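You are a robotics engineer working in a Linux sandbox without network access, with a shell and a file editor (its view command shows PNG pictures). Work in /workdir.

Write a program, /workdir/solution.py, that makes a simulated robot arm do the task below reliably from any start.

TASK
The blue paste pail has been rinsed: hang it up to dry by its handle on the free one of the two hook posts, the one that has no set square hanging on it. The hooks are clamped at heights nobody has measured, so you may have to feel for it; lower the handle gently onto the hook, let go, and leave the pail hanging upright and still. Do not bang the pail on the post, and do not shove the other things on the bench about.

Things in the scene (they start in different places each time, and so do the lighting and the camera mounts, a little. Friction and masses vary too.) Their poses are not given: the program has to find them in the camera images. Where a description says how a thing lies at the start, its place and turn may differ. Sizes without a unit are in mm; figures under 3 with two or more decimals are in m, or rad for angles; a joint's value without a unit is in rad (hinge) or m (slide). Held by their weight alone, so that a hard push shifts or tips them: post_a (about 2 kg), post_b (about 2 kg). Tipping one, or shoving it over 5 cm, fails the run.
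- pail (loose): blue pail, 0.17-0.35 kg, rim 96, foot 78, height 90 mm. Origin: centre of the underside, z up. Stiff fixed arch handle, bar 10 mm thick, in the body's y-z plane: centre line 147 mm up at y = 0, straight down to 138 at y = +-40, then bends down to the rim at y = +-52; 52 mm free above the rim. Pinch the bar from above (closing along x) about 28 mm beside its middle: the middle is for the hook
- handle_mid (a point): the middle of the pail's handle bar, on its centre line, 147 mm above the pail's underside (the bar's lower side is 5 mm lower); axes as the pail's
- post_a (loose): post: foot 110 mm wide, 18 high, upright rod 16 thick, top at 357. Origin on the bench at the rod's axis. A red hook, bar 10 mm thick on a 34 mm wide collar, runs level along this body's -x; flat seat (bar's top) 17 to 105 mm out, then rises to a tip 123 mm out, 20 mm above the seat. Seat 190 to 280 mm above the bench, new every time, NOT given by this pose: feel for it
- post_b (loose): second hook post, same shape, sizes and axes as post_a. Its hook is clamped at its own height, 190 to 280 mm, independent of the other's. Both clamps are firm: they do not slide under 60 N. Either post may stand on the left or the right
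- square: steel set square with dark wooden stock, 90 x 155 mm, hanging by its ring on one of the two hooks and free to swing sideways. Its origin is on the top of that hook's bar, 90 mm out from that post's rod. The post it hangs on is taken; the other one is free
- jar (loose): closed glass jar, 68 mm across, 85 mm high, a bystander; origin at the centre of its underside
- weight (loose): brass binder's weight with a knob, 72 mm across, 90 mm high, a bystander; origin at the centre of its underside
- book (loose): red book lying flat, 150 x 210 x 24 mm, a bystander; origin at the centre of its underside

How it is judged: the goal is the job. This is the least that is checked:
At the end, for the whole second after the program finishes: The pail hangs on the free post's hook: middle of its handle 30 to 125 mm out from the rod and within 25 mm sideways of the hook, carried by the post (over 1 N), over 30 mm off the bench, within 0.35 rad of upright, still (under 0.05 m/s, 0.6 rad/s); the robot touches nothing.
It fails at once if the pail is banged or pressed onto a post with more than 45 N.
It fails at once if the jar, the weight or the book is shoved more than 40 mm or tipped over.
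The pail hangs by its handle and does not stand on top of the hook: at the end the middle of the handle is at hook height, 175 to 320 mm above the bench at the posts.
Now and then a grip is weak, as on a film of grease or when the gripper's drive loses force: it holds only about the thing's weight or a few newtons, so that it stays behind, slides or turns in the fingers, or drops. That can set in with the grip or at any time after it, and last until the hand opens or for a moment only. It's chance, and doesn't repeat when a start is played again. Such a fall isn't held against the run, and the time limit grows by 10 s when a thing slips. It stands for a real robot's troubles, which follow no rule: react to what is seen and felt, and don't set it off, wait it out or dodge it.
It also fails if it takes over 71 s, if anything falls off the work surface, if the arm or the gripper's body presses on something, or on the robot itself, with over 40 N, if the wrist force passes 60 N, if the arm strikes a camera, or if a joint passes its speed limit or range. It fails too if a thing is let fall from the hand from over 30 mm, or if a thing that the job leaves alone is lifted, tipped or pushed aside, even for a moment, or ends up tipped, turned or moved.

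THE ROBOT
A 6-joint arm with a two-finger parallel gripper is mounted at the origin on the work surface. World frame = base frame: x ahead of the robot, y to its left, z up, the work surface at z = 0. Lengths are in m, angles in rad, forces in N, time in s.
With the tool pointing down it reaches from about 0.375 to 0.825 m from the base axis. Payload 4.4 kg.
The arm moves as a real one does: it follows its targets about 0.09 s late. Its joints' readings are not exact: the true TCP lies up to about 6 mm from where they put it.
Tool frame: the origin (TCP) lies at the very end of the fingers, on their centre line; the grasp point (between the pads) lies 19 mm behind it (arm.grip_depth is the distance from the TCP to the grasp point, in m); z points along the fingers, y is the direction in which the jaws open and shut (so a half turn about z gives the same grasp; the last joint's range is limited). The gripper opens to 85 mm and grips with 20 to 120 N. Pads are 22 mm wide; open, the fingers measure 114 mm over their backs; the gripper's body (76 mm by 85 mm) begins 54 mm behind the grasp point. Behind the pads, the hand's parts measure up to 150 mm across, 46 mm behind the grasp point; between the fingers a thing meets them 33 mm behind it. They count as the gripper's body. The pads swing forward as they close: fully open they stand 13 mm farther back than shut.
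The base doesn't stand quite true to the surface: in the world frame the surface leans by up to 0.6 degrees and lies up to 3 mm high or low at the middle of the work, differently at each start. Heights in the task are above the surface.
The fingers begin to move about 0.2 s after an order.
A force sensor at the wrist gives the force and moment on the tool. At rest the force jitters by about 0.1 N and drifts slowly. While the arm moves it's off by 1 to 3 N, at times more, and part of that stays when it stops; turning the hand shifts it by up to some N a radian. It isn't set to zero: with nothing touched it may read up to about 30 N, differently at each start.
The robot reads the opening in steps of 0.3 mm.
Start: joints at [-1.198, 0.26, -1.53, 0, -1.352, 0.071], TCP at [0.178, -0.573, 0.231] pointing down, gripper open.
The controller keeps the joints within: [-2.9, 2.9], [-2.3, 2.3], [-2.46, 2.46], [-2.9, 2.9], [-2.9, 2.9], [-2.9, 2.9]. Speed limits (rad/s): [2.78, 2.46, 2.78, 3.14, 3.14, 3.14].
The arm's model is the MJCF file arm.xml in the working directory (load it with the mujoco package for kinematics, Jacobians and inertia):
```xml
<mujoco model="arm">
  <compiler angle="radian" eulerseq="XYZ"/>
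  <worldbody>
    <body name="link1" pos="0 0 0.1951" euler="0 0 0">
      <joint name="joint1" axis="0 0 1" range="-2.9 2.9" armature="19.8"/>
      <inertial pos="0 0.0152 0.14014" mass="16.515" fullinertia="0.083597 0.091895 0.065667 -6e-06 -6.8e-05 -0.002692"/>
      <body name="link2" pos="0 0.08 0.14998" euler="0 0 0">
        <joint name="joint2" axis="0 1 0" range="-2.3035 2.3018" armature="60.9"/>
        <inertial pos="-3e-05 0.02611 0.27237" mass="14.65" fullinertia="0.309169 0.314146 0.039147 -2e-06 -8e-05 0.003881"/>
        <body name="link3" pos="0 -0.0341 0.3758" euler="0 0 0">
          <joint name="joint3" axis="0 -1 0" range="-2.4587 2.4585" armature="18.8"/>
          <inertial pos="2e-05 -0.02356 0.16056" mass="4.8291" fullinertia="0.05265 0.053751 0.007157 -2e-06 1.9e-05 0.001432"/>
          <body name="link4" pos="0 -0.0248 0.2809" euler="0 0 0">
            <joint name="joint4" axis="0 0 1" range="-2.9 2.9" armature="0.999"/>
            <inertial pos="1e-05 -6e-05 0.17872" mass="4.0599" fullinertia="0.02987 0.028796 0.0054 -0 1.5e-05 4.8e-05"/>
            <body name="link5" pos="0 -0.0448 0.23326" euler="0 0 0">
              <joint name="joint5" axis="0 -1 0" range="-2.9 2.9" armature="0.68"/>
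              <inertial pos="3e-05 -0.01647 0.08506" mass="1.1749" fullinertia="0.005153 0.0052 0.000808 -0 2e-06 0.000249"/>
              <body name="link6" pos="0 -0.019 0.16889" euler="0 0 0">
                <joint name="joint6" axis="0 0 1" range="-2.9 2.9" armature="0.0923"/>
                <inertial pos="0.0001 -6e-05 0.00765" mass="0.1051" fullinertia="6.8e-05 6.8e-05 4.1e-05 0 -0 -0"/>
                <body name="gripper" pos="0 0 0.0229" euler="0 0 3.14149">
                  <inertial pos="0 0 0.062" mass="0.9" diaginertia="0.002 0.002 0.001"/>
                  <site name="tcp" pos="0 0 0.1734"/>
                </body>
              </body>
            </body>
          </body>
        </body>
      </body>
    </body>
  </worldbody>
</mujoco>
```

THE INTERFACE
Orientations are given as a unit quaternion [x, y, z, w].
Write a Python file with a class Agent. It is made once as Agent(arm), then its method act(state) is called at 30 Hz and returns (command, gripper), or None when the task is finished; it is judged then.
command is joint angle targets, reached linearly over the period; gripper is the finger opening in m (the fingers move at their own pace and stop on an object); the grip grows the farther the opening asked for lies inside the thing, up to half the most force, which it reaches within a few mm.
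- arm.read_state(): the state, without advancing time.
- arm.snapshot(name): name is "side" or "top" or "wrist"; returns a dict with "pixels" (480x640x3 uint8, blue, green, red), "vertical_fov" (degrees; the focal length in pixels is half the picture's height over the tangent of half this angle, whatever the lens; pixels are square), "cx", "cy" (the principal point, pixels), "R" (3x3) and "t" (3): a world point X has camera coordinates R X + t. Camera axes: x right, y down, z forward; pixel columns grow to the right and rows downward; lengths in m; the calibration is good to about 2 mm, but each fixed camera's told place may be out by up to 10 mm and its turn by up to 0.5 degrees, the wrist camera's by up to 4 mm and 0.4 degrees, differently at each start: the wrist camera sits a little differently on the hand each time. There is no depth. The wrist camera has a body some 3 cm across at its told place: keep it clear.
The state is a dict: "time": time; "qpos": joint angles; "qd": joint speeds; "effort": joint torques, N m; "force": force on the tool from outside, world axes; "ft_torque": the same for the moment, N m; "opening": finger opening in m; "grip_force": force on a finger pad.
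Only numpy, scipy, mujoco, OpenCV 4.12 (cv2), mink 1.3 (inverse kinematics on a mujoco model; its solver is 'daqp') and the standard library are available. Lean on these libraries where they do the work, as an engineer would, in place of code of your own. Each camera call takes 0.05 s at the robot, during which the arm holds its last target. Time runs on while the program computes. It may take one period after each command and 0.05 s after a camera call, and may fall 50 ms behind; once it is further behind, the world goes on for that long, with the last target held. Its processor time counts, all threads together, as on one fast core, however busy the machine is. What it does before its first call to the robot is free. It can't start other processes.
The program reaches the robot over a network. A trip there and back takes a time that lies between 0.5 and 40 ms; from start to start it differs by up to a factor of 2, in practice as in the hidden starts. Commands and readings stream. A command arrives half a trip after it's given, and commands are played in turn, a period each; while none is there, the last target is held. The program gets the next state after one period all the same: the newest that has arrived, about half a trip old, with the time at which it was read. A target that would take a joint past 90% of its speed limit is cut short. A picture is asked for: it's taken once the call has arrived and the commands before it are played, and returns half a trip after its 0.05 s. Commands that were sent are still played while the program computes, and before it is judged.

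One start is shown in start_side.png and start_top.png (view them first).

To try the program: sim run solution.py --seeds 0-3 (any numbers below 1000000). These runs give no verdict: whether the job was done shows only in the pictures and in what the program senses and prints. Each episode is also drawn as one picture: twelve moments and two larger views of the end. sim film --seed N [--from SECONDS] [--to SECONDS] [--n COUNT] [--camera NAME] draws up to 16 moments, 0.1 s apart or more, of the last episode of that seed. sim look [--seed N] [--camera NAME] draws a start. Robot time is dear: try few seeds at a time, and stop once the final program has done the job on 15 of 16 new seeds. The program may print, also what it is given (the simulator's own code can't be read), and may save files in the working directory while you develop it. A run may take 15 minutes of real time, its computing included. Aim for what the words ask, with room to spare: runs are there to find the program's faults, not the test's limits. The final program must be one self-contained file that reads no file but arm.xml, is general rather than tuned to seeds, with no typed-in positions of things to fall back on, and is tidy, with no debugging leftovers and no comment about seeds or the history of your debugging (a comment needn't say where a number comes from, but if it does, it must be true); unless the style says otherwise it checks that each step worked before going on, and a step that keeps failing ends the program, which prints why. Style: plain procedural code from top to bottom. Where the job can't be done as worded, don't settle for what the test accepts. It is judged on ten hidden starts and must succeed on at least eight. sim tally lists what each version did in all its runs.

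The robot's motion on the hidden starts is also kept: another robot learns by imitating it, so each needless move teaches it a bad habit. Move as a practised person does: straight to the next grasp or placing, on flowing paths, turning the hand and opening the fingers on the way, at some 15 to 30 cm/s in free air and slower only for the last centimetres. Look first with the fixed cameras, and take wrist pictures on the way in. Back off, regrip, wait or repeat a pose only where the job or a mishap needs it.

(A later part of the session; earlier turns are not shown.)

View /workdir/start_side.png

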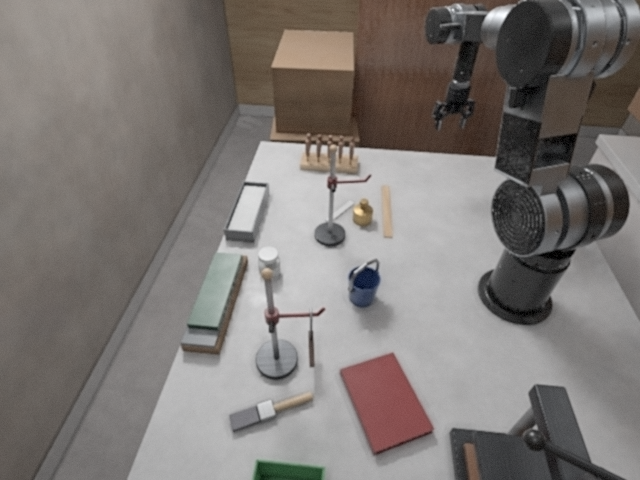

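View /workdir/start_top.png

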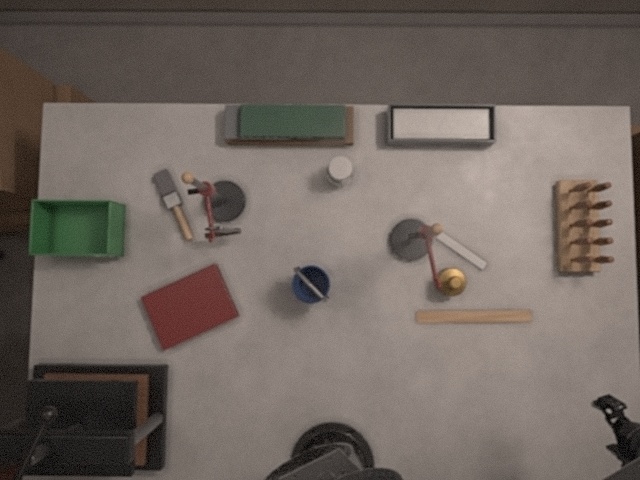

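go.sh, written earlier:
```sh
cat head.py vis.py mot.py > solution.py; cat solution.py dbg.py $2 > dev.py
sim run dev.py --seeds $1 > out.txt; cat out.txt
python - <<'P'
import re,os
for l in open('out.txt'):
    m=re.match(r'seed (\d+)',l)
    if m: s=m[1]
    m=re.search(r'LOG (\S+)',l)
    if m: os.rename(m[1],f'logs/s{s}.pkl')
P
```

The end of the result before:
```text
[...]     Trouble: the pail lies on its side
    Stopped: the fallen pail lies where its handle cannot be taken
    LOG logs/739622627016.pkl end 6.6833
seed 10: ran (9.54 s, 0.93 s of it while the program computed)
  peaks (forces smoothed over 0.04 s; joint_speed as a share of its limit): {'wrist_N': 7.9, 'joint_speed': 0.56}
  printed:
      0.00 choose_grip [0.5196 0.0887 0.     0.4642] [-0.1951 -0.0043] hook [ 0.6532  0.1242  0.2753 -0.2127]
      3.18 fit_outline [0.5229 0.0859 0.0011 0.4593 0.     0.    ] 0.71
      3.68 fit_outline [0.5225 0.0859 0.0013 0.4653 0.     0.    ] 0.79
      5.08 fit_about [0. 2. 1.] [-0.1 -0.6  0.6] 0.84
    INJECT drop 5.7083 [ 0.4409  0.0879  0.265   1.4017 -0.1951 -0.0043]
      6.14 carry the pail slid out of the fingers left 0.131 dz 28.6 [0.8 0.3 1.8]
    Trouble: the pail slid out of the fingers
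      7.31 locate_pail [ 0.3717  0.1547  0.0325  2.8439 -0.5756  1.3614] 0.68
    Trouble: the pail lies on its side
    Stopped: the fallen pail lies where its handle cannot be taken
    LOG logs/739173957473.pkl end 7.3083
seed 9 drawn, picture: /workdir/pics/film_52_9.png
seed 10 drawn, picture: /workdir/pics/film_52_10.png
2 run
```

```bash
cd /workdir; python - <<'E'
s=open('mot.py').read()
a=s.index('def choose_righting');b=s.index('def toward_base')
s=s[:a]+'''def slanting_grips(robot, scene, balls):
    """Reachable grips on a fallen pail, best first: the pail's pose as named for the grip, the
    hand's pose in the pail's frame and in the world, and the joint angles."""
    rim = [RIM_R * rot_z(a)[:, 0] + RIM_Z * UP for a in np.linspace(0, 2 * np.pi, 16)]
    own = np.column_stack([[*rim, *HANDLE[3:]], np.full(len(rim) + 2, BAR_R)])
    signs = np.array(list(itertools.product((-1, 1), repeat=3)))
    corners = np.vstack([box[:3] + signs * box[3:] for box in HAND_BOXES])
    ranked, grips = [], []
    for side, along, across in itertools.product((0, np.pi), np.linspace(-0.75, 1.0, 8),
                                                 np.linspace(-2.0, 2.0, 21)):
        named, grip = turned(scene.pail, side), pinch(along, across)
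        take = unwound(compose(named, grip))
        if lean_of(take) < 0.9 and to_world(take, corners)[:, 2].min() > 0.002:
            room = clearance(np.array([backed_off(take, d) for d in (0, 0.03, 0.06)]), balls)
            if room.min() > 0.005 and clearance(grip[None], own)[0] > -BAR_R / 2:
                cost = 5 * crowding(room) + lean_of(take) ** 2 + 0.6 * lean_of(grip) ** 2
                ranked.append((cost, named, grip, take))
    for _, named, grip, take in sorted(ranked, key=lambda entry: entry[0]):
        joints = joints_after(robot, np.linspace(robot.hand, take, 24), robot.joints)
        if joints is not None and len(grips) < 8:
            grips.append((named, grip, take, joints))
    return grips


def choose_righting(robot, scene):
    """How to take a fallen pail and stand it up in its first place or, where no grip allows
    that, lay it there with its mouth to one side. Returns the pail's pose as named for the
    grip, the grip, and the hand's pose for setting it down."""
    balls = obstacle_balls(scene)
    grips = slanting_grips(robot, scene, balls)
    for stand, (named, grip, take, joints) in itertools.product((True, False), grips):
        if stand:
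            places = [turned(scene.home, yaw) for yaw in np.arange(16) * np.pi / 8]
        else:
            centre = scene.home[:3] + LYING_HEIGHT * UP
            places = [lying_pose(centre, np.arctan2(centre[1], centre[0]) + heading, LYING_PITCH,
                                 lying_angles(named)[2]) for heading in (-1.6, -1.2, 1.2, 1.6)]
        puts = [unwound(compose(place, grip)) for place in places]
        paths = [righting_path(take, put, 48) for put in puts]
        rooms = [clearance(path[4:], balls, invert(grip)) for path in paths]
        costs = [30 * crowding(room) + np.linalg.norm((put - take)[3:]) for room, put in zip(rooms, puts)]
        for k in np.argsort(costs):
            roomy = rooms[k].min() > 0.008 and lean_of(puts[k]) < 1.45
            if roomy and joints_after(robot, paths[k], joints) is not None:
                return named, grip, puts[k]
    raise Failure("the fallen pail lies where its handle cannot be taken")


'''+s[b:]
s=s.replace('''        joints = joints_after(robot, np.linspace(robot.hand, take, 24), robot.joints)
        if joints is not None and len(grips) < 8:
            grips.append((named, grip, take, joints))
''','''        joints = joints_after(robot, np.linspace(robot.hand, take, 24), robot.joints)
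        if joints is not None:
            grips.append((named, grip, take, joints))
        if len(grips) == 8:
            break
''')
s=s.replace('"""Take a fallen pail by its handle and stand it where it first stood."""','"""Take a fallen pail by its handle and bring it back to where it first stood."""')
open('mot.py','w').write(s)
s=open('vis.py').read()
s=s.replace('''    axes = axes_of(pail)
    heading, pitch = np.arctan2(axes[1, 2], axes[0, 2]), np.arccos(axes[2, 2])
    roll = np.arctan2(axes[2, 1], -axes[2, 0])
''','''    heading, pitch, roll = lying_angles(pail)
''').replace('def handle_evidence','''def lying_angles(pail):
    """The heading, pitch and roll of a pail on its side."""
    axes = axes_of(pail)
    return np.arctan2(axes[1, 2], axes[0, 2]), np.arccos(axes[2, 2]), np.arctan2(axes[2, 1], -axes[2, 0])


def handle_evidence''').replace('''    flat = ((RIM_R + FOOT_R) / 2, np.pi / 2 - np.arctan2(RIM_R - FOOT_R, RIM_Z))
    propped = (0.06, 1.85)    # its foot up on the book
''','''    flat, propped = (LYING_HEIGHT, LYING_PITCH), (0.06, 1.85)    # propped: its foot up on the book
''')
open('vis.py','w').write(s)
s=open('head.py').read()
s=s.replace("HANDLE_POINTS = 56","LYING_HEIGHT, LYING_PITCH = (RIM_R + FOOT_R) / 2, np.arctan2(RIM_Z, RIM_R - FOOT_R)\nHANDLE_POINTS = 56")
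open('head.py','w').write(s)
E
cat > t4.py <<'E'
from u import *
import time
exec(open('head.py').read()+open('vis.py').read()+open('mot.py').read())
np.set_printoptions(precision=2,suppress=True,linewidth=200)
rng=np.random.default_rng(0)
cases=[(9,np.array([0.3462,-0.1732,0.0343,1.335,-1.1381,0.9032])),(10,np.array([0.3717,0.1547,0.0325,2.8439,-0.5756,1.3614]))]+[(i,None) for i in range(24)]
for i,p in cases:
    d=load(i); r=Agent(SimpleNamespace(snapshot=lambda n:d[n])).robot; r.state=d['state']; r.joints=r.state['qpos'].copy(); r.hand=measured_hand(r)
    sc=survey(r); pail,grip,flip=choose_grip(r,sc)
    h=backed_off(unwound(compose(hanging(sc.hook,flip,.2,.03),grip)),.06); r.joints=joints_after(r,np.linspace(r.hand,h,40),r.joints); r.hand=h
    if p is None:
        hd=rng.uniform(-np.pi,np.pi); c=hook_points(sc.hook,.21); c[2]=LYING_HEIGHT; c+=.07*rot_z(hd)[:,0]
        p=lying_pose(c,hd,LYING_PITCH,rng.uniform(-1,1))
    sc.pail=p; t=time.process_time(); m=to_world(p,HANDLE[2])
    try: n,g,put=choose_righting(r,sc); res=('stand' if lean_of(compose(put,invert(g)))<.1 else 'LAY','%.2f %.2f'%(lean_of(compose(n,g)),lean_of(g)))
    except Failure as e: res=('FAIL',len(slanting_grips(r,sc,obstacle_balls(sc))))
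    print(i,'r %.2f'%np.hypot(*m[:2]),np.array(lying_angles(p)),res,'%.1f'%(time.process_time()-t))
E
python t4.py
```

```text
9 r 0.26 [ 2.23  1.45 -0.9 ] ('stand', '0.77 1.00') 0.2
10 r 0.27 [-3.04  1.48 -0.4 ] ('FAIL', 0) 0.4
0 r 0.72 [ 0.86  1.47 -0.46] ('FAIL', 8) 0.5
1 r 0.37 [-2.88  1.47 -0.97] ('stand', '0.53 0.95') 0.2
2 r 0.55 [1.97 1.47 0.83] ('stand', '0.53 0.95') 0.2
3 r 0.58 [0.67 1.47 0.46] ('stand', '0.51 0.97') 0.3
4 r 0.73 [0.27 1.47 0.87] ('FAIL', 8) 1.0
5 r 0.39 [ 1.98  1.47 -0.99] ('stand', '0.64 0.84') 0.2
6 r 0.56 [ 2.25  1.47 -0.93] ('stand', '0.52 0.95') 0.3
7 r 0.46 [ 1.44  1.47 -0.65] ('stand', '0.48 1.00') 0.2
8 r 0.54 [2.28 1.47 0.08] ('stand', '0.50 0.97') 0.3
9 r 0.61 [-1.26  1.47 -0.15] ('stand', '0.84 0.65') 0.6
10 r 0.31 [-2.96  1.47 -0.75] ('FAIL', 1) 0.5
11 r 0.70 [1.07 1.47 0.29] ('FAIL', 8) 0.5
12 r 0.50 [ 0.72  1.47 -0.23] ('FAIL', 8) 0.5
13 r 0.37 [3.12 1.47 0.96] ('stand', '0.76 0.77') 0.4
14 r 0.49 [1.17 1.47 0.3 ] ('stand', '0.31 1.22') 0.2
15 r 0.78 [ 1.18  1.47 -0.22] ('stand', '0.28 1.22') 0.4
16 r 0.50 [-2.29  1.47  0.44] ('stand', '0.51 0.97') 0.3
17 r 0.69 [ 0.16  1.47 -0.38] ('FAIL', 2) 0.3
18 r 0.69 [-0.09  1.47  0.78] ('FAIL', 5) 0.4
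19 r 0.34 [ 2.73  1.47 -0.28] ('FAIL', 0) 0.6
20 r 0.61 [ 0.45  1.47 -0.36] ('FAIL', 8) 0.5
21 r 0.73 [ 0.59  1.47 -0.32] ('FAIL', 8) 0.6
22 r 0.61 [-0.68  1.47  0.78] ('FAIL', 8) 0.5
23 r 0.46 [-1.71  1.47  0.25] ('FAIL', 7) 0.5
```

```bash
cd /workdir; python - <<'E'
s=open('mot.py').read()
a=s.index('def righting_path');b=s.index('def slanting_grips')
s=s[:a]+'''def righting_path(start, goal, draw, count):
    """Up, over and down again; `draw` first takes the pail out from under a hook."""
    low = start[:3] + 0.04 * UP
    clear = low + 0.01 * UP + draw * toward_base(start[:3])
    corners = [low, clear, [*clear[:2], 0.26], [*goal[:2], 0.26]]
    return hand_path(start, goal, corners, [(0.02, 0.04)] + [(0.07, 0.07)] * 3, count, (0.1 + draw, 0.09))


'''+s[b:]
s=s.replace("first = min(steady[0], 0.2 * run[-1])","first = min(steady[0], 0.4 * run[-1])")
s=s.replace("grip, the grip, and the hand's pose for setting it down.","grip, the grip, the hand's pose for setting it down, and how far to draw it out first.")
s=s.replace('''    for stand, (named, grip, take, joints) in itertools.product((True, False), grips):''','''    for stand, draw, (named, grip, take, joints) in itertools.product((True, False), (0, 0.16), grips):''')
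s=s.replace("righting_path(take, put, 48)","righting_path(take, put, draw, 60)").replace("return named, grip, puts[k]","return named, grip, puts[k], draw")
s=s.replace("pail, grip, put = choose_righting","pail, grip, put, draw = choose_righting").replace('''        yield from set_down(robot, righting_path(robot.hand, shifted(put, -OVERRUN * UP), 240), 0.2)''','''        path = righting_path(robot.hand, shifted(put, -OVERRUN * UP), draw, 240)
        yield from set_down(robot, path, 0.2)''')
s=s.replace("rooms = [clearance(path[4:], balls, invert(grip))","rooms = [clearance(path[5:], balls, invert(grip))").replace("rooms[k].min() > 0.008","rooms[k].min() > 0.005")
open('mot.py','w').write(s)
E
sed -i 's/n,g,put=/n,g,put,dr=/' t4.py; python t4.py | grep -c stand;  python t4.py | grep -v stand
sed -i 's/0.15<course.left<0.19/0.09<course.length-course.left<0.2/' inj1.py; bash go.sh 2,4,9,11 inj1.py
```

```text
19
10 r 0.27 [-3.04  1.48 -0.4 ] ('FAIL', 0) 0.4
10 r 0.31 [-2.96  1.47 -0.75] ('FAIL', 1) 0.5
17 r 0.69 [ 0.16  1.47 -0.38] ('LAY', '0.54 1.22') 0.4
18 r 0.69 [-0.09  1.47  0.78] ('FAIL', 5) 0.5
19 r 0.34 [ 2.73  1.47 -0.28] ('FAIL', 0) 0.6
21 r 0.73 [ 0.59  1.47 -0.32] ('LAY', '0.55 1.17') 0.7
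22 r 0.61 [-0.68  1.47  0.78] ('LAY', '0.54 0.95') 0.5
seed 2: ran (37.55 s, 3.06 s of it while the program computed)
  peaks (forces smoothed over 0.04 s; joint_speed as a share of its limit): {'wrist_N': 24.73, 'joint_speed': 0.99}
  printed:
      0.00 choose_grip [ 0.4709 -0.0433  0.      2.9852] [0. 0.] hook [ 0.6967  0.1306  0.2529 -0.2541]
      2.61 fit_outline [ 0.4657 -0.0399 -0.0012  2.9998  0.      0.    ] 0.80
      3.11 fit_outline [ 0.465  -0.0401 -0.0014  3.0009  0.      0.    ] 0.84
      4.50 fit_about [ 0.  -1.2  1.2] [0.1 0.2 0.7] 0.86
    INJECT drop 4.8 [ 0.4575 -0.0028  0.2131 -1.7241  0.      0.    ]
      5.23 carry the pail slid out of the fingers left 0.336 dz 7.6 [-1.5  1.1  2. ]
    Trouble: the pail slid out of the fingers
      6.40 locate_pail [ 0.472   0.0463  0.0354  0.0426 -0.58    1.3719] 0.75
    Trouble: the pail lies on its side
      6.40 choose_righting [ 0.0106 -0.0161  0.1391  1.9933 -1.346  -0.5988] [ 0.6058  0.0887  0.0432  1.6349  0.1853 -0.3987] put [ 0.5235  0.0359  0.0479  2.3104  0.1677 -0.4056]
      9.82 fit_lying [ 0.4735  0.0389  0.0318  0.1716 -0.406   1.412 ] 0.50
      10.35 fit_lying [ 0.473   0.0378  0.0362  0.0751 -0.576   1.3623] 0.65
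      15.34 locate_pail [ 0.4633 -0.0661  0.0387  0.3067 -0.7219  1.3215] 0.76
    Trouble: the pail lies on its side
      15.34 choose_righting [ 0.0116 -0.0185  0.1352  1.7501 -1.0661 -0.5914] [ 0.5725  0.0163  0.0461  1.9099  0.3379 -0.0274] put [ 0.4432 -0.0407  0.1337 -0.3541 -1.0661 -0.5914]
      15.34 fit_lying [ 0.4582 -0.0634  0.0329  0.3791 -0.5419  1.3566] 0.76
      17.72 fit_lying [ 0.4585 -0.0627  0.0364  0.5301 -0.2982  1.471 ] 0.66
      24.48 locate_pail [ 0.4411 -0.0366  0.      0.2698  0.      0.    ] 0.48
      27.50 locate_pail [ 0.4439 -0.0345  0.      0.771   0.      0.    ] 0.92
      27.50 choose_grip [ 0.4439 -0.0345  0.      3.9126] [0. 0.] hook [ 0.6908  0.1338  0.2514 -0.2541]
      28.43 fit_outline [ 0.4428 -0.0363 -0.0031  3.9108  0.      0.    ] 0.93
      28.93 fit_outline [ 0.4428 -0.0366 -0.0027  3.9074  0.      0.    ] 0.93
      30.32 fit_about [ 0.1 -1.2  3.1] [ 0.3  1.  -0.2] 0.89
      31.92 fit_about [ 0.3 -1.2  3.1] [0.3 1.  0.1] 0.86
      31.92 fit_outline [ 0.6935  0.1323  0.2515 -0.2384] 0.86
      32.35 fit_about [ 0.2 -1.3  3. ] [ 0.4  1.1 -0.1] 0.86
      32.35 fit_outline [ 0.6928  0.1316  0.2522 -0.2441] 0.79
      33.08 fit_about [-0.  -1.2  3.1] [ 0.3  1.1 -0.4] 0.80
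      33.08 fit_outline [ 0.6926  0.1321  0.2507 -0.2435] 0.88
      34.48 carry None left 0.004 dz -0.6 [0.2 0.3 5.2]
      35.58 fit_about [-0.1 -1.3 -1. ] [ 0.3 -0.8  0.1] 0.86
      35.68 fit_about [-0.1 -1.2 -1.1] [ 0.  -1.7  0.4] 0.84
      35.78 fit_about [-0.  -0.6 -1.4] [ 0.1 -1.7  0.4] 0.81
      35.88 fit_about [-0.1 -0.3 -1.2] [ 0.2 -0.5  0.3] 0.80
      35.98 fit_about [-0.1 -0.6 -1.2] [0.3 0.9 0.1] 0.79
      36.08 fit_about [-0.1 -0.6 -1.2] [0.4 0.7 0. ] 0.79
      36.18 fit_about [-0.1 -0.8 -1. ] [ 0.5 -0.4  0.1] 0.79
    The pail hangs on the free hook.
    LOG logs/872955542023.pkl end 36.1833
seed 4: stopped at 17.87 s: the force at the wrist passed 60 N (17.87 s, 1.07 s of it while the program computed)
  peaks (forces smoothed over 0.04 s; joint_speed as a share of its limit): {'wrist_N': 70.14, 'joint_speed': 0.9}
  printed:
      0.00 choose_grip [ 0.5392 -0.019   0.      3.9386] [0. 0.] hook [ 0.7041  0.1837  0.2346 -0.2761]
      2.75 fit_outline [ 0.5523 -0.0232  0.0005  3.9307  0.      0.    ] 0.76
      3.24 fit_outline [ 0.5519 -0.0237  0.0014  3.9246  0.      0.    ] 0.85
      4.63 fit_about [ 0.1 -0.6  0.3] [-0.2  0.4  0.4] 0.83
    INJECT drop 4.9333 [ 0.5036  0.0094  0.2149 -0.9136  0.      0.    ]
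      5.37 carry the pail slid out of the fingers left 0.322 dz 19.7 [-1.   1.6  3.4]
    Trouble: the pail slid out of the fingers
      6.53 locate_pail [ 0.5471  0.1103  0.0395  0.4101 -0.5817  1.3758] 0.67
    Trouble: the pail lies on its side
      6.53 choose_righting [-0.0135 -0.0257  0.1324  1.6766  0.9839 -0.2811] [ 0.6259  0.2198  0.0274 -0.6679 -0.5503 -0.4553] put [ 0.5433  0.004   0.1338 -0.682   0.9839 -0.2811]
      8.84 fit_lying [ 0.5436  0.1065  0.0376 -3.1109  1.0108 -1.0635] 0.90
      9.33 fit_lying [ 0.542   0.1073  0.0374 -2.9183  0.7305 -1.2758] 0.81
      15.97 locate_pail [0.5501 0.0044 0.     0.3179 0.     0.    ] 0.74
      15.97 choose_grip [0.5501 0.0044 0.     3.4595] [0. 0.] hook [ 0.7168  0.179   0.236  -0.2761]
      16.53 fit_outline [0.5489 0.0042 0.0023 3.7469 0.     0.    ] 0.56
      17.43 fit_outline [0.5478 0.0041 0.0035 3.8544 0.     0.    ] 0.43
seed 9: ran (35.76 s, 1.78 s of it while the program computed)
  peaks (forces smoothed over 0.04 s; joint_speed as a share of its limit): {'wrist_N': 42.2, 'joint_speed': 0.78}
  printed:
      0.00 choose_grip [ 0.4645 -0.0764  0.      3.711 ] [0. 0.] hook [ 0.6605 -0.1501  0.2209  0.1716]
      2.47 fit_outline [ 0.4566 -0.0819  0.001   3.7263  0.      0.    ] 0.78
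      2.97 fit_outline [ 0.4561 -0.0826  0.0021  3.7222  0.      0.    ] 0.84
      4.37 fit_about [-0.  -2.   1.6] [0.  0.8 0.6] 0.86
    INJECT drop 4.6667 [ 0.3972 -0.0562  0.2098 -1.1217  0.      0.    ]
      5.10 carry the pail slid out of the fingers left 0.197 dz 28.5 [ 0.9 -0.7  3.4]
    Trouble: the pail slid out of the fingers
      6.27 locate_pail [ 0.4295 -0.048   0.0616  0.398  -1.4254  1.1311] 0.65
    Trouble: the pail lies on its side
      6.27 choose_righting [ 0.0129 -0.019   0.1376  1.795  -1.2747 -0.5157] [0.487  0.0761 0.0344 2.4924 0.3009 0.4367] put [ 0.4332 -0.0826  0.1397 -0.3733 -1.2747 -0.5157]
      10.08 fit_lying [ 0.4272 -0.0384  0.0514  0.0468 -1.6025  0.7365] 0.61
      10.57 fit_lying [ 0.4276 -0.0447  0.0385  0.3529 -1.1534  0.9153] 0.76
      18.01 locate_pail [ 0.4528 -0.0808  0.     -0.0265  0.      0.    ] 0.60
      21.18 locate_pail [ 0.4531 -0.0796  0.      0.9479  0.      0.    ] 0.81
      21.18 choose_grip [ 0.4531 -0.0796  0.      4.0895] [0. 0.] hook [ 0.6521 -0.1563  0.223   0.1716]
      22.25 fit_outline [ 0.4546 -0.0815 -0.0002  4.1049  0.      0.    ] 0.82
      22.74 fit_outline [ 0.4546 -0.0815  0.0004  4.0972  0.      0.    ] 0.85
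      24.14 fit_about [-0.4 -2.2  0.8] [ 0.2  0.1 10.6] 0.79
      24.33 carry the pail slipped in the fingers left 0.312 dz -23.9 [0.4 0.3 0.6]
    Trouble: the pail slipped in the fingers
      27.10 locate_pail [ 0.4168 -0.0538  0.      0.9473  0.      0.    ] 0.87
      27.10 choose_grip [ 0.4168 -0.0538  0.      4.0889] [0. 0.] hook [ 0.6521 -0.1563  0.223   0.1716]
      27.37 fit_outline [ 0.417  -0.0538  0.0012  4.0874  0.      0.    ] 0.82
      28.03 fit_outline [ 0.4169 -0.0538  0.001   4.0882  0.      0.    ] 0.86
      29.43 fit_about [ 0.1 -2.2  2.6] [ 0.3  0.6 -0.2] 0.87
      30.53 fit_about [ 0.  -2.2  2.5] [ 0.4  0.7 -0.3] 0.87
      30.53 fit_outline [ 0.6559 -0.1547  0.2233  0.1463] 0.89
      31.00 fit_about [ 0.  -2.4  2.6] [ 0.6  0.9 -0.3] 0.78
      31.00 fit_outline [ 0.6505 -0.1558  0.2329  0.1695] 0.79
      31.73 fit_about [-0.1 -2.3  2.5] [ 0.4  0.8 -0.4] 0.78
      31.73 fit_outline [ 0.6487 -0.1556  0.2301  0.1611] 0.85
      33.00 carry None left 0.006 dz 0.9 [-0.   0.2  5.8]
      34.10 fit_about [-0.4  0.5  0.7] [-0.5 -0.1  0.2] 0.81
      34.20 fit_about [-0.4  0.6  0.6] [-0.5 -0.7  1. ] 0.76
      34.29 fit_about [-0.3  0.3  0.9] [-0.3 -0.2  1.2] 0.80
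      34.39 fit_about [-0.4  0.5  0.6] [-0.1  0.3  0.4] 0.80
    The pail hangs on the free hook.
    LOG logs/873495527975.pkl end 34.3917
seed 11: stopped at 9.77 s: the arm or the gripper's body pressed on something with over 40 N (arm wrist1 on post_a_c2) (9.77 s, 0.88 s of it while the program computed)
  peaks (forces smoothed over 0.04 s; joint_speed as a share of its limit): {'wrist_N': 4.08, 'joint_speed': 0.56}
  printed:
      0.00 choose_grip [ 0.4177 -0.0351  0.      2.5371] [0. 0.] hook [ 0.586   0.316   0.2445 -0.2849]
      2.56 fit_outline [ 0.4339 -0.0286 -0.0043  2.5496  0.      0.    ] 0.68
      3.06 fit_outline [ 0.4327 -0.031  -0.006   2.5418  0.      0.    ] 0.77
      4.46 fit_about [-0.3 -1.7  2.1] [0.1 1.  4.9] 0.86
    INJECT drop 4.7583 [ 0.4236  0.0089  0.2079 -2.1491  0.      0.    ]
      5.19 carry the pail slid out of the fingers left 0.446 dz 10.0 [0.2 2.7 3. ]
    Trouble: the pail slid out of the fingers
      6.36 locate_pail [0.5058 0.0595 0.033  1.3771 0.9637 1.1442] 0.81
    Trouble: the pail lies on its side
      6.36 choose_righting [-0.011  -0.0214  0.1312  1.5458  0.8135 -0.4627] [ 0.5928  0.1595  0.0482 -0.3194 -0.3998  0.4182] put [ 0.414  -0.0158  0.1252 -0.2322  0.8135 -0.4627]
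      8.76 fit_lying [ 0.4925  0.0614  0.0319 -2.108  -0.4881 -1.3799] 0.89
      9.26 fit_lying [ 0.4942  0.0597  0.0353 -1.8743 -0.7346 -1.2829] 0.73
seed 2 drawn, picture: /workdir/pics/film_56_2.png
seed 4 drawn, picture: /workdir/pics/film_56_4.png
seed 9 drawn, picture: /workdir/pics/film_56_9.png
seed 11 drawn, picture: /workdir/pics/film_56_11.png
4 run
```

```bash
cd /workdir; for s in 2 9; do cp logs/s$s.pkl keep/r$s.pkl; done; python - <<'E'
from u import *
np.set_printoptions(precision=3,suppress=True,linewidth=200)
for s in (2,9):
  L=pickle.load(open(f'keep/r{s}.pkl','rb'));f0=L['st'][0]['force'];print(s);last=-1
  for st,c in zip(L['st'],L['cmd']):
    f=st['force']-f0; v=np.abs(st['qd'])/[2.78,2.46,2.78,3.14,3.14,3.14]
    if (np.linalg.norm(f)>12 or v.max()>.7 or (s==9 and 24<st['time']<26.2)) and st['time']-last>.09: last=st['time'];print('%.2f'%st['time'],c[0],c[1],f,v.argmax(),'%.2f %.4f %.0f'%(v.max(),st['opening'],st['grip_force']))
E
```

View /workdir/pics/film_56_9.png

```text
2
20.35 [ 0.543  0.     0.253  0.762 -0.312 -0.45 ] 0.0 [-0.168 -0.5   -2.909] 5 0.71 0.0085 59
20.45 [ 0.535 -0.003  0.256  0.638 -0.395 -0.466] 0.0 [-0.563  0.151 -2.384] 5 0.86 0.0085 59
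20.55 [ 0.526 -0.007  0.258  0.514 -0.479 -0.482] 0.0 [-1.015  0.886 -2.758] 5 0.89 0.0085 59
20.65 [ 0.518 -0.01   0.26   0.39  -0.563 -0.497] 0.0 [-0.425  1.368 -2.125] 5 0.89 0.0085 59
20.75 [ 0.508 -0.014  0.26   0.267 -0.647 -0.513] 0.0 [ 1.322  1.71  -1.819] 5 0.90 0.0085 59
20.85 [ 0.499 -0.018  0.26   0.142 -0.73  -0.529] 0.0 [-0.409  0.017 -3.056] 5 0.90 0.0085 59
20.95 [ 0.488 -0.022  0.258  0.018 -0.814 -0.544] 0.0 [ 0.074 -0.22  -2.809] 5 0.90 0.0085 59
21.05 [ 0.476 -0.027  0.254 -0.107 -0.899 -0.56 ] 0.0 [-0.484  0.861 -2.333] 5 0.89 0.0085 59
21.15 [ 0.464 -0.032  0.246 -0.23  -0.982 -0.576] 0.0 [-1.652 -0.78  -1.889] 1 0.82 0.0085 59
21.25 [ 0.452 -0.037  0.232 -0.325 -1.046 -0.588] 0.0 [-1.195  1.912  0.202] 1 0.99 0.0085 59
21.35 [ 0.446 -0.04   0.215 -0.354 -1.066 -0.591] 0.0 [ 0.241  2.079 -2.694] 1 0.76 0.0085 59
22.98 [ 0.442 -0.042  0.136 -0.356 -1.068 -0.59 ] 0.03 [-3.243  1.114 15.775] 1 0.01 0.0085 60
23.08 [ 0.442 -0.042  0.136 -0.356 -1.068 -0.59 ] 0.03 [-4.405  1.015 24.187] 4 0.00 0.0085 60
23.18 [ 0.442 -0.042  0.136 -0.356 -1.068 -0.59 ] 0.03 [-4.46   1.036 24.523] 5 0.00 0.0085 60
9
11.71 [ 0.491  0.078  0.059  2.396 -0.025  0.304] 0.0 [ 1.297  2.386 11.83 ] 5 0.01 0.0082 59
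13.44 [ 0.474  0.032  0.258  1.082 -0.618 -0.085] 0.0 [-1.524  0.787 -3.103] 5 0.71 0.0082 58
13.54 [ 0.472  0.024  0.259  0.95  -0.677 -0.124] 0.0 [-1.372  0.225 -2.862] 5 0.77 0.0082 58
13.64 [ 0.469  0.016  0.26   0.818 -0.737 -0.163] 0.0 [-1.232  0.109 -3.452] 5 0.76 0.0082 58
13.74 [ 0.466  0.009  0.26   0.686 -0.797 -0.202] 0.0 [1.378 1.732 2.417] 5 0.76 0.0082 59
13.84 [ 0.463  0.001  0.26   0.554 -0.856 -0.241] 0.0 [-0.61   0.761 -2.966] 5 0.74 0.0082 59
16.51 [ 0.433 -0.082  0.138 -0.374 -1.275 -0.517] 0.03 [-3.539 -2.458 17.507] 1 0.02 0.0082 60
16.61 [ 0.433 -0.082  0.138 -0.374 -1.275 -0.517] 0.03 [-4.33  -4.635 40.989] 1 0.00 0.0082 61
16.71 [ 0.433 -0.082  0.138 -0.374 -1.275 -0.517] 0.03 [-4.398 -4.875 41.26 ] 4 0.00 0.0082 61
24.01 [ 0.432 -0.065  0.147 -0.615  0.     0.   ] 0.0 [ 0.845  0.236 -3.6  ] 4 0.07 0.0078 58
24.11 [ 0.432 -0.065  0.166 -0.637  0.     0.   ] 0.0 [-1.359  0.043 -4.436] 4 0.10 0.0078 58
24.23 [ 0.432 -0.065  0.177 -0.665  0.     0.   ] 0.0 [-1.232  0.349 -2.553] 1 0.09 0.0078 58
24.33 [ 0.432 -0.066  0.181 -0.678  0.     0.   ] 0.0 [ 0.356  0.167 -2.204] 5 0.10 0.0078 58
24.43 [ 0.432 -0.066  0.178 -0.668  0.     0.   ] 0.0 [-0.478  0.26  -1.562] 2 0.02 0.0078 58
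24.53 [ 0.432 -0.065  0.17  -0.647  0.     0.   ] 0.0 [ 0.01   0.08  -2.633] 5 0.02 0.0078 58
24.63 [ 0.432 -0.065  0.162 -0.631  0.     0.   ] 0.0 [-0.203  0.078 -1.728] 4 0.07 0.0078 58
24.73 [ 0.432 -0.065  0.157 -0.622  0.     0.   ] 0.0 [ 0.839  0.596 -2.484] 1 0.06 0.0078 58
24.83 [ 0.432 -0.065  0.153 -0.618  0.     0.   ] 0.0 [-0.576  0.725 -3.801] 1 0.05 0.0078 58
24.93 [ 0.432 -0.065  0.15  -0.617  0.     0.   ] 0.0 [-0.828 -0.06  -3.702] 4 0.03 0.0078 58
25.03 [ 0.432 -0.065  0.148 -0.616  0.     0.   ] 0.0 [-0.146  0.281 -3.003] 4 0.02 0.0078 58
25.13 [ 0.432 -0.065  0.146 -0.615  0.     0.   ] 0.0 [-0.152  0.343 -2.497] 4 0.02 0.0078 58
25.23 [ 0.432 -0.065  0.144 -0.615  0.     0.   ] 0.0 [-0.035  0.201 -2.577] 4 0.01 0.0078 58
25.33 [ 0.432 -0.065  0.142 -0.615  0.     0.   ] 0.0 [-0.274  0.053 -2.57 ] 4 0.02 0.0078 58
25.43 [ 0.432 -0.065  0.14  -0.615  0.     0.   ] 0.0 [-0.058 -0.065 -2.398] 1 0.02 0.0078 58
25.53 [ 0.432 -0.065  0.138 -0.615  0.     0.   ] 0.0 [-0.086  0.27  -2.913] 1 0.01 0.0078 58
25.63 [ 0.432 -0.065  0.14  -0.615  0.     0.   ] 0.03 [-1.165  1.437  9.527] 1 0.01 0.0078 61
25.73 [ 0.432 -0.065  0.14  -0.615  0.     0.   ] 0.03 [-1.276  0.763  7.755] 1 0.00 0.0078 62
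25.83 [ 0.432 -0.065  0.14  -0.615  0.     0.   ] 0.03 [-0.844  1.     2.487] 1 0.00 0.0091 16
25.93 [ 0.432 -0.065  0.14  -0.615  0.     0.   ] 0.03 [-0.035  0.137 -0.017] 0 0.00 0.0235 0
26.03 [ 0.432 -0.065  0.142 -0.615  0.     0.   ] 0.03 [0.083 0.016 0.002] 3 0.00 0.0300 0
26.13 [ 0.432 -0.065  0.149 -0.615  0.     0.   ] 0.03 [-0.068  0.043 -0.204] 3 0.00 0.0300 0
```

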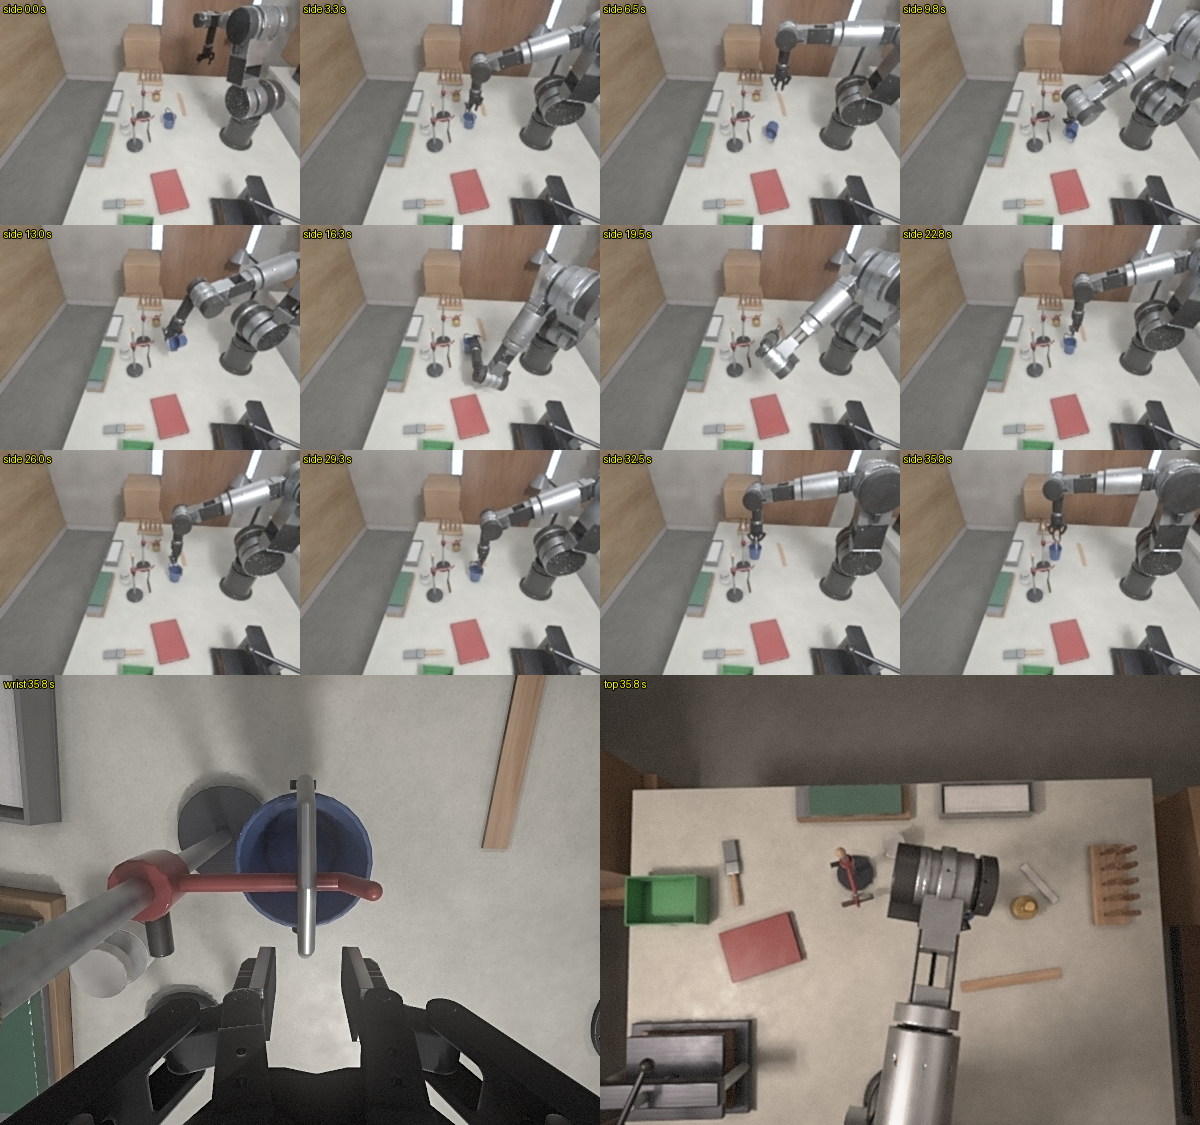

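```bash
cd /workdir; python - <<'E'
s=open('mot.py').read()
a=s.index('def joints_after');b=s.index('def turned')
s=s[:a]+'''def joints_after(robot, path, joints, balls):
    """The joint angles at the end of a path, or None if the arm cannot follow it smoothly and
    with its forearm clear of the obstacles."""
    for hand in path:
        before = joints
        joints, error = solve_joints(robot, hand, joints, 3)
        forearm = np.linspace(robot.model.data.body("link4").xpos, robot.model.data.body("link5").xpos, 5)
        if (error > 0.003 or np.any(np.abs(joints) > robot.range - 0.03)
                or np.abs(joints - before).max() > 0.35
                or np.linalg.norm(forearm[:, None] - balls[:, :3], axis=2).min() < FOREARM_ROOM):
            return None
    return joints


'''+s[b:]
s=s.replace('''        joints = joints_after(robot, np.linspace(robot.hand, take, 24), robot.joints)
        if joints is not None:
            grips.append((named, grip, take, joints))
''','''        if joints_after(robot, np.linspace(robot.hand, take, 24), robot.joints, balls) is None:
            continue
        path = plan_reach(robot, scene, take)[::4]
        joints = joints_after(robot, path, robot.joints, balls)
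        if joints is not None and clearance(path, balls).min() > 0.005:
            grips.append((named, grip, take, joints))
''').replace("joints_after(robot, paths[k], joints)","joints_after(robot, paths[k], joints, balls)")
s=s.replace('''    course.index = min(course.index + pace, last)
''','''    course.throttle = min(1.0, course.throttle + 0.05, course.throttle * 0.6 / (robot.haste + 1e-6))
    course.index = min(course.index + pace * course.throttle, last)
''').replace("index=0.0, done=False,\n                           aim=path[-1],","index=0.0,\n                           throttle=1.0, done=False, aim=path[-1],\n                          ")
s=s.replace('''    """Send one command and take in the next state."""
    if hand is not None:
        robot.hand = hand
        robot.joints, _ = solve_joints(robot, hand, robot.joints, 2)
''','''    """Send one command and take in the next state. `haste` is the largest share of a joint's
    speed limit that the command asked for."""
    if hand is not None:
        step = solve_joints(robot, hand, robot.joints, 2)[0] - robot.joints
        robot.hand, robot.haste = hand, np.max(np.abs(step) / (JOINT_SPEEDS * DT))
        robot.joints = robot.joints + step * min(1.0, 0.75 / (robot.haste + 1e-6))
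''').replace("forces=[])","forces=[], haste=0.0)")
s=s.replace('''def stop_here(robot):
    """Take back the way by which the target has run ahead of the hand."""
    yield from tick(robot, measured_hand(robot))''','''def stop_here(robot, relief=0.0):
    """Take back the way by which the target has run ahead of the hand, and rise by `relief`."""
    yield from tick(robot, shifted(measured_hand(robot), relief * UP))''')
s=s.replace('''force_change(robot)[2] > 4:
            yield from stop_here(robot)''','''force_change(robot)[2] > 3:
            yield from stop_here(robot, 0.001)''').replace("[(0.024, 0.02), (0.04, 0.08), (0.1, speed)]","[(0.024, 0.015), (0.04, 0.08), (0.1, speed)]")
s=s.replace('''else 3):
            yield from stop_here(robot)''','''else 3):
            yield from stop_here(robot, 0.0003)''')
s=s.replace('''            if match > 0.3:
                pail = scene.pail = fit''','''            if match > 0.5:
                pail = scene.pail = fit''')
s=s.replace('''            elif not looks:
                yield from brake(robot, course)
                return False''','''            elif not looks:
                yield from stop_here(robot)
                return False''')
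s=s.replace("for least_match in (0.6, 0.5, 0.4):","for least_match in (0.65, 0.55, 0.45):")
open('mot.py','w').write(s)
s=open('head.py').read()
s=s.replace("\n# How the job is done","FOREARM_ROOM = 0.12                # from the forearm's axis, for the wrist's housing\nJOINT_SPEEDS = np.array([2.78, 2.46, 2.78, 3.14, 3.14, 3.14])\n\n# How the job is done")
open('head.py','w').write(s)
s=open('vis.py').read()
a=s.index('def handle_evidence');b=s.index('def fit_lying')
he=s[a:b];s=s[:a]+s[b:]
s=s.replace('def fit_standing',he+'def fit_standing')
s=s.replace('''    for _ in range(3):
        lines = project(view, np.array([bar @ rot_z(yaw).T for yaw in yaws]) + pail[:3])
        pail[3] = yaws[np.argmin(sample(view["blue"], lines).mean(axis=1))]
''','''    for _ in range(3):
        poses = [np.array([*pail[:3], yaw, 0, 0]) for yaw in yaws]
        bars = project(view, np.array([to_world(pose, bar) for pose in poses]))
        edges = np.array([handle_evidence([view], pose) for pose in poses])
        pail = poses[np.argmax(edges - 0.5 * sample(view["blue"], bars).mean(axis=1))]
''')
open('vis.py','w').write(s)
E
sed -i 's/,40),r.joints)/,40),r.joints,obstacle_balls(sc))/' t4.py; python t4.py | grep -c stand;  python t4.py | grep -v stand
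python t1.py 0 0 2>/dev/null; cat > t5.py <<'E'
from u import *
import time
exec(open('head.py').read()+open('vis.py').read()+open('mot.py').read())
np.set_printoptions(precision=3,suppress=True,linewidth=200)
o=[]
for i in range(24):
    v=make_view(load(i)['top']);t=time.process_time();p,m=fit_standing(v,blue_spot(in_reach(v,v['blue'],RIM_Z),.025,9));o.append((p[3],m,time.process_time()-t))
print(np.array(o).T)
ims=[]
for s in (2,9):
  L=pickle.load(open(f'keep/r{s}.pkl','rb'))
  for n,k,r in L['shots'][3:]:
    t=L['st'][k-1]['time']
    if n=='wrist' and (24<t<28 if s==2 else 17<t<21.5):
      v=make_view(r);p,m=locate_pail(v,blue_spot(v['blue'],.05,35));print(s,t,p,m)
      im=r['pixels'].copy();cv2.polylines(im,[np.round(project(v,to_world(p,HANDLE))).astype(np.int32)],False,(0,255,255));ims.append(im)
cv2.imwrite('pics/a.png',grid(ims,2))
E
python t5.py
```

View /workdir/pics/a.png

```text
20
10 r 0.27 [-3.04  1.48 -0.4 ] ('FAIL', 0) 0.4
10 r 0.31 [-2.96  1.47 -0.75] ('FAIL', 1) 0.6
17 r 0.69 [ 0.16  1.47 -0.38] ('LAY', '0.54 1.22') 0.5
18 r 0.69 [-0.09  1.47  0.78] ('FAIL', 5) 0.8
19 r 0.34 [ 2.73  1.47 -0.28] ('FAIL', 0) 0.6
22 r 0.61 [-0.68  1.47  0.78] ('LAY', '0.54 0.95') 0.7
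[[ 0.193  0.047 -0.153  0.368  0.797  0.285  0.778 -0.199  0.108  0.568  0.473 -0.601 -0.201  0.405 -0.065 -0.703  0.793  0.575  0.92   0.413 -0.403  0.254 -0.079 -0.513]
 [ 0.931  0.846  0.923  0.944  0.879  0.956  0.802  0.944  0.882  0.9    0.775  0.889  0.798  0.935  0.879  0.913  0.892  0.764  0.925  0.933  0.901  0.909  0.865  0.932]
 [ 0.054  0.05   0.051  0.047  0.051  0.051  0.049  0.048  0.05   0.051  0.052  0.051  0.048  0.05   0.05   0.049  0.05   0.049  0.048  0.049  0.05   0.048  0.049  0.05 ]]
2 24.4833 [ 0.441 -0.037  0.     0.963  0.     0.   ] 0.5512820512820513
2 27.5 [ 0.444 -0.034  0.     0.772  0.     0.   ] 0.9213483146067416
9 18.0083 [ 0.453 -0.081  0.     1.202  0.     0.   ] 0.6933333333333334
9 21.1833 [ 0.453 -0.08   0.     0.948  0.     0.   ] 0.813953488372093
```

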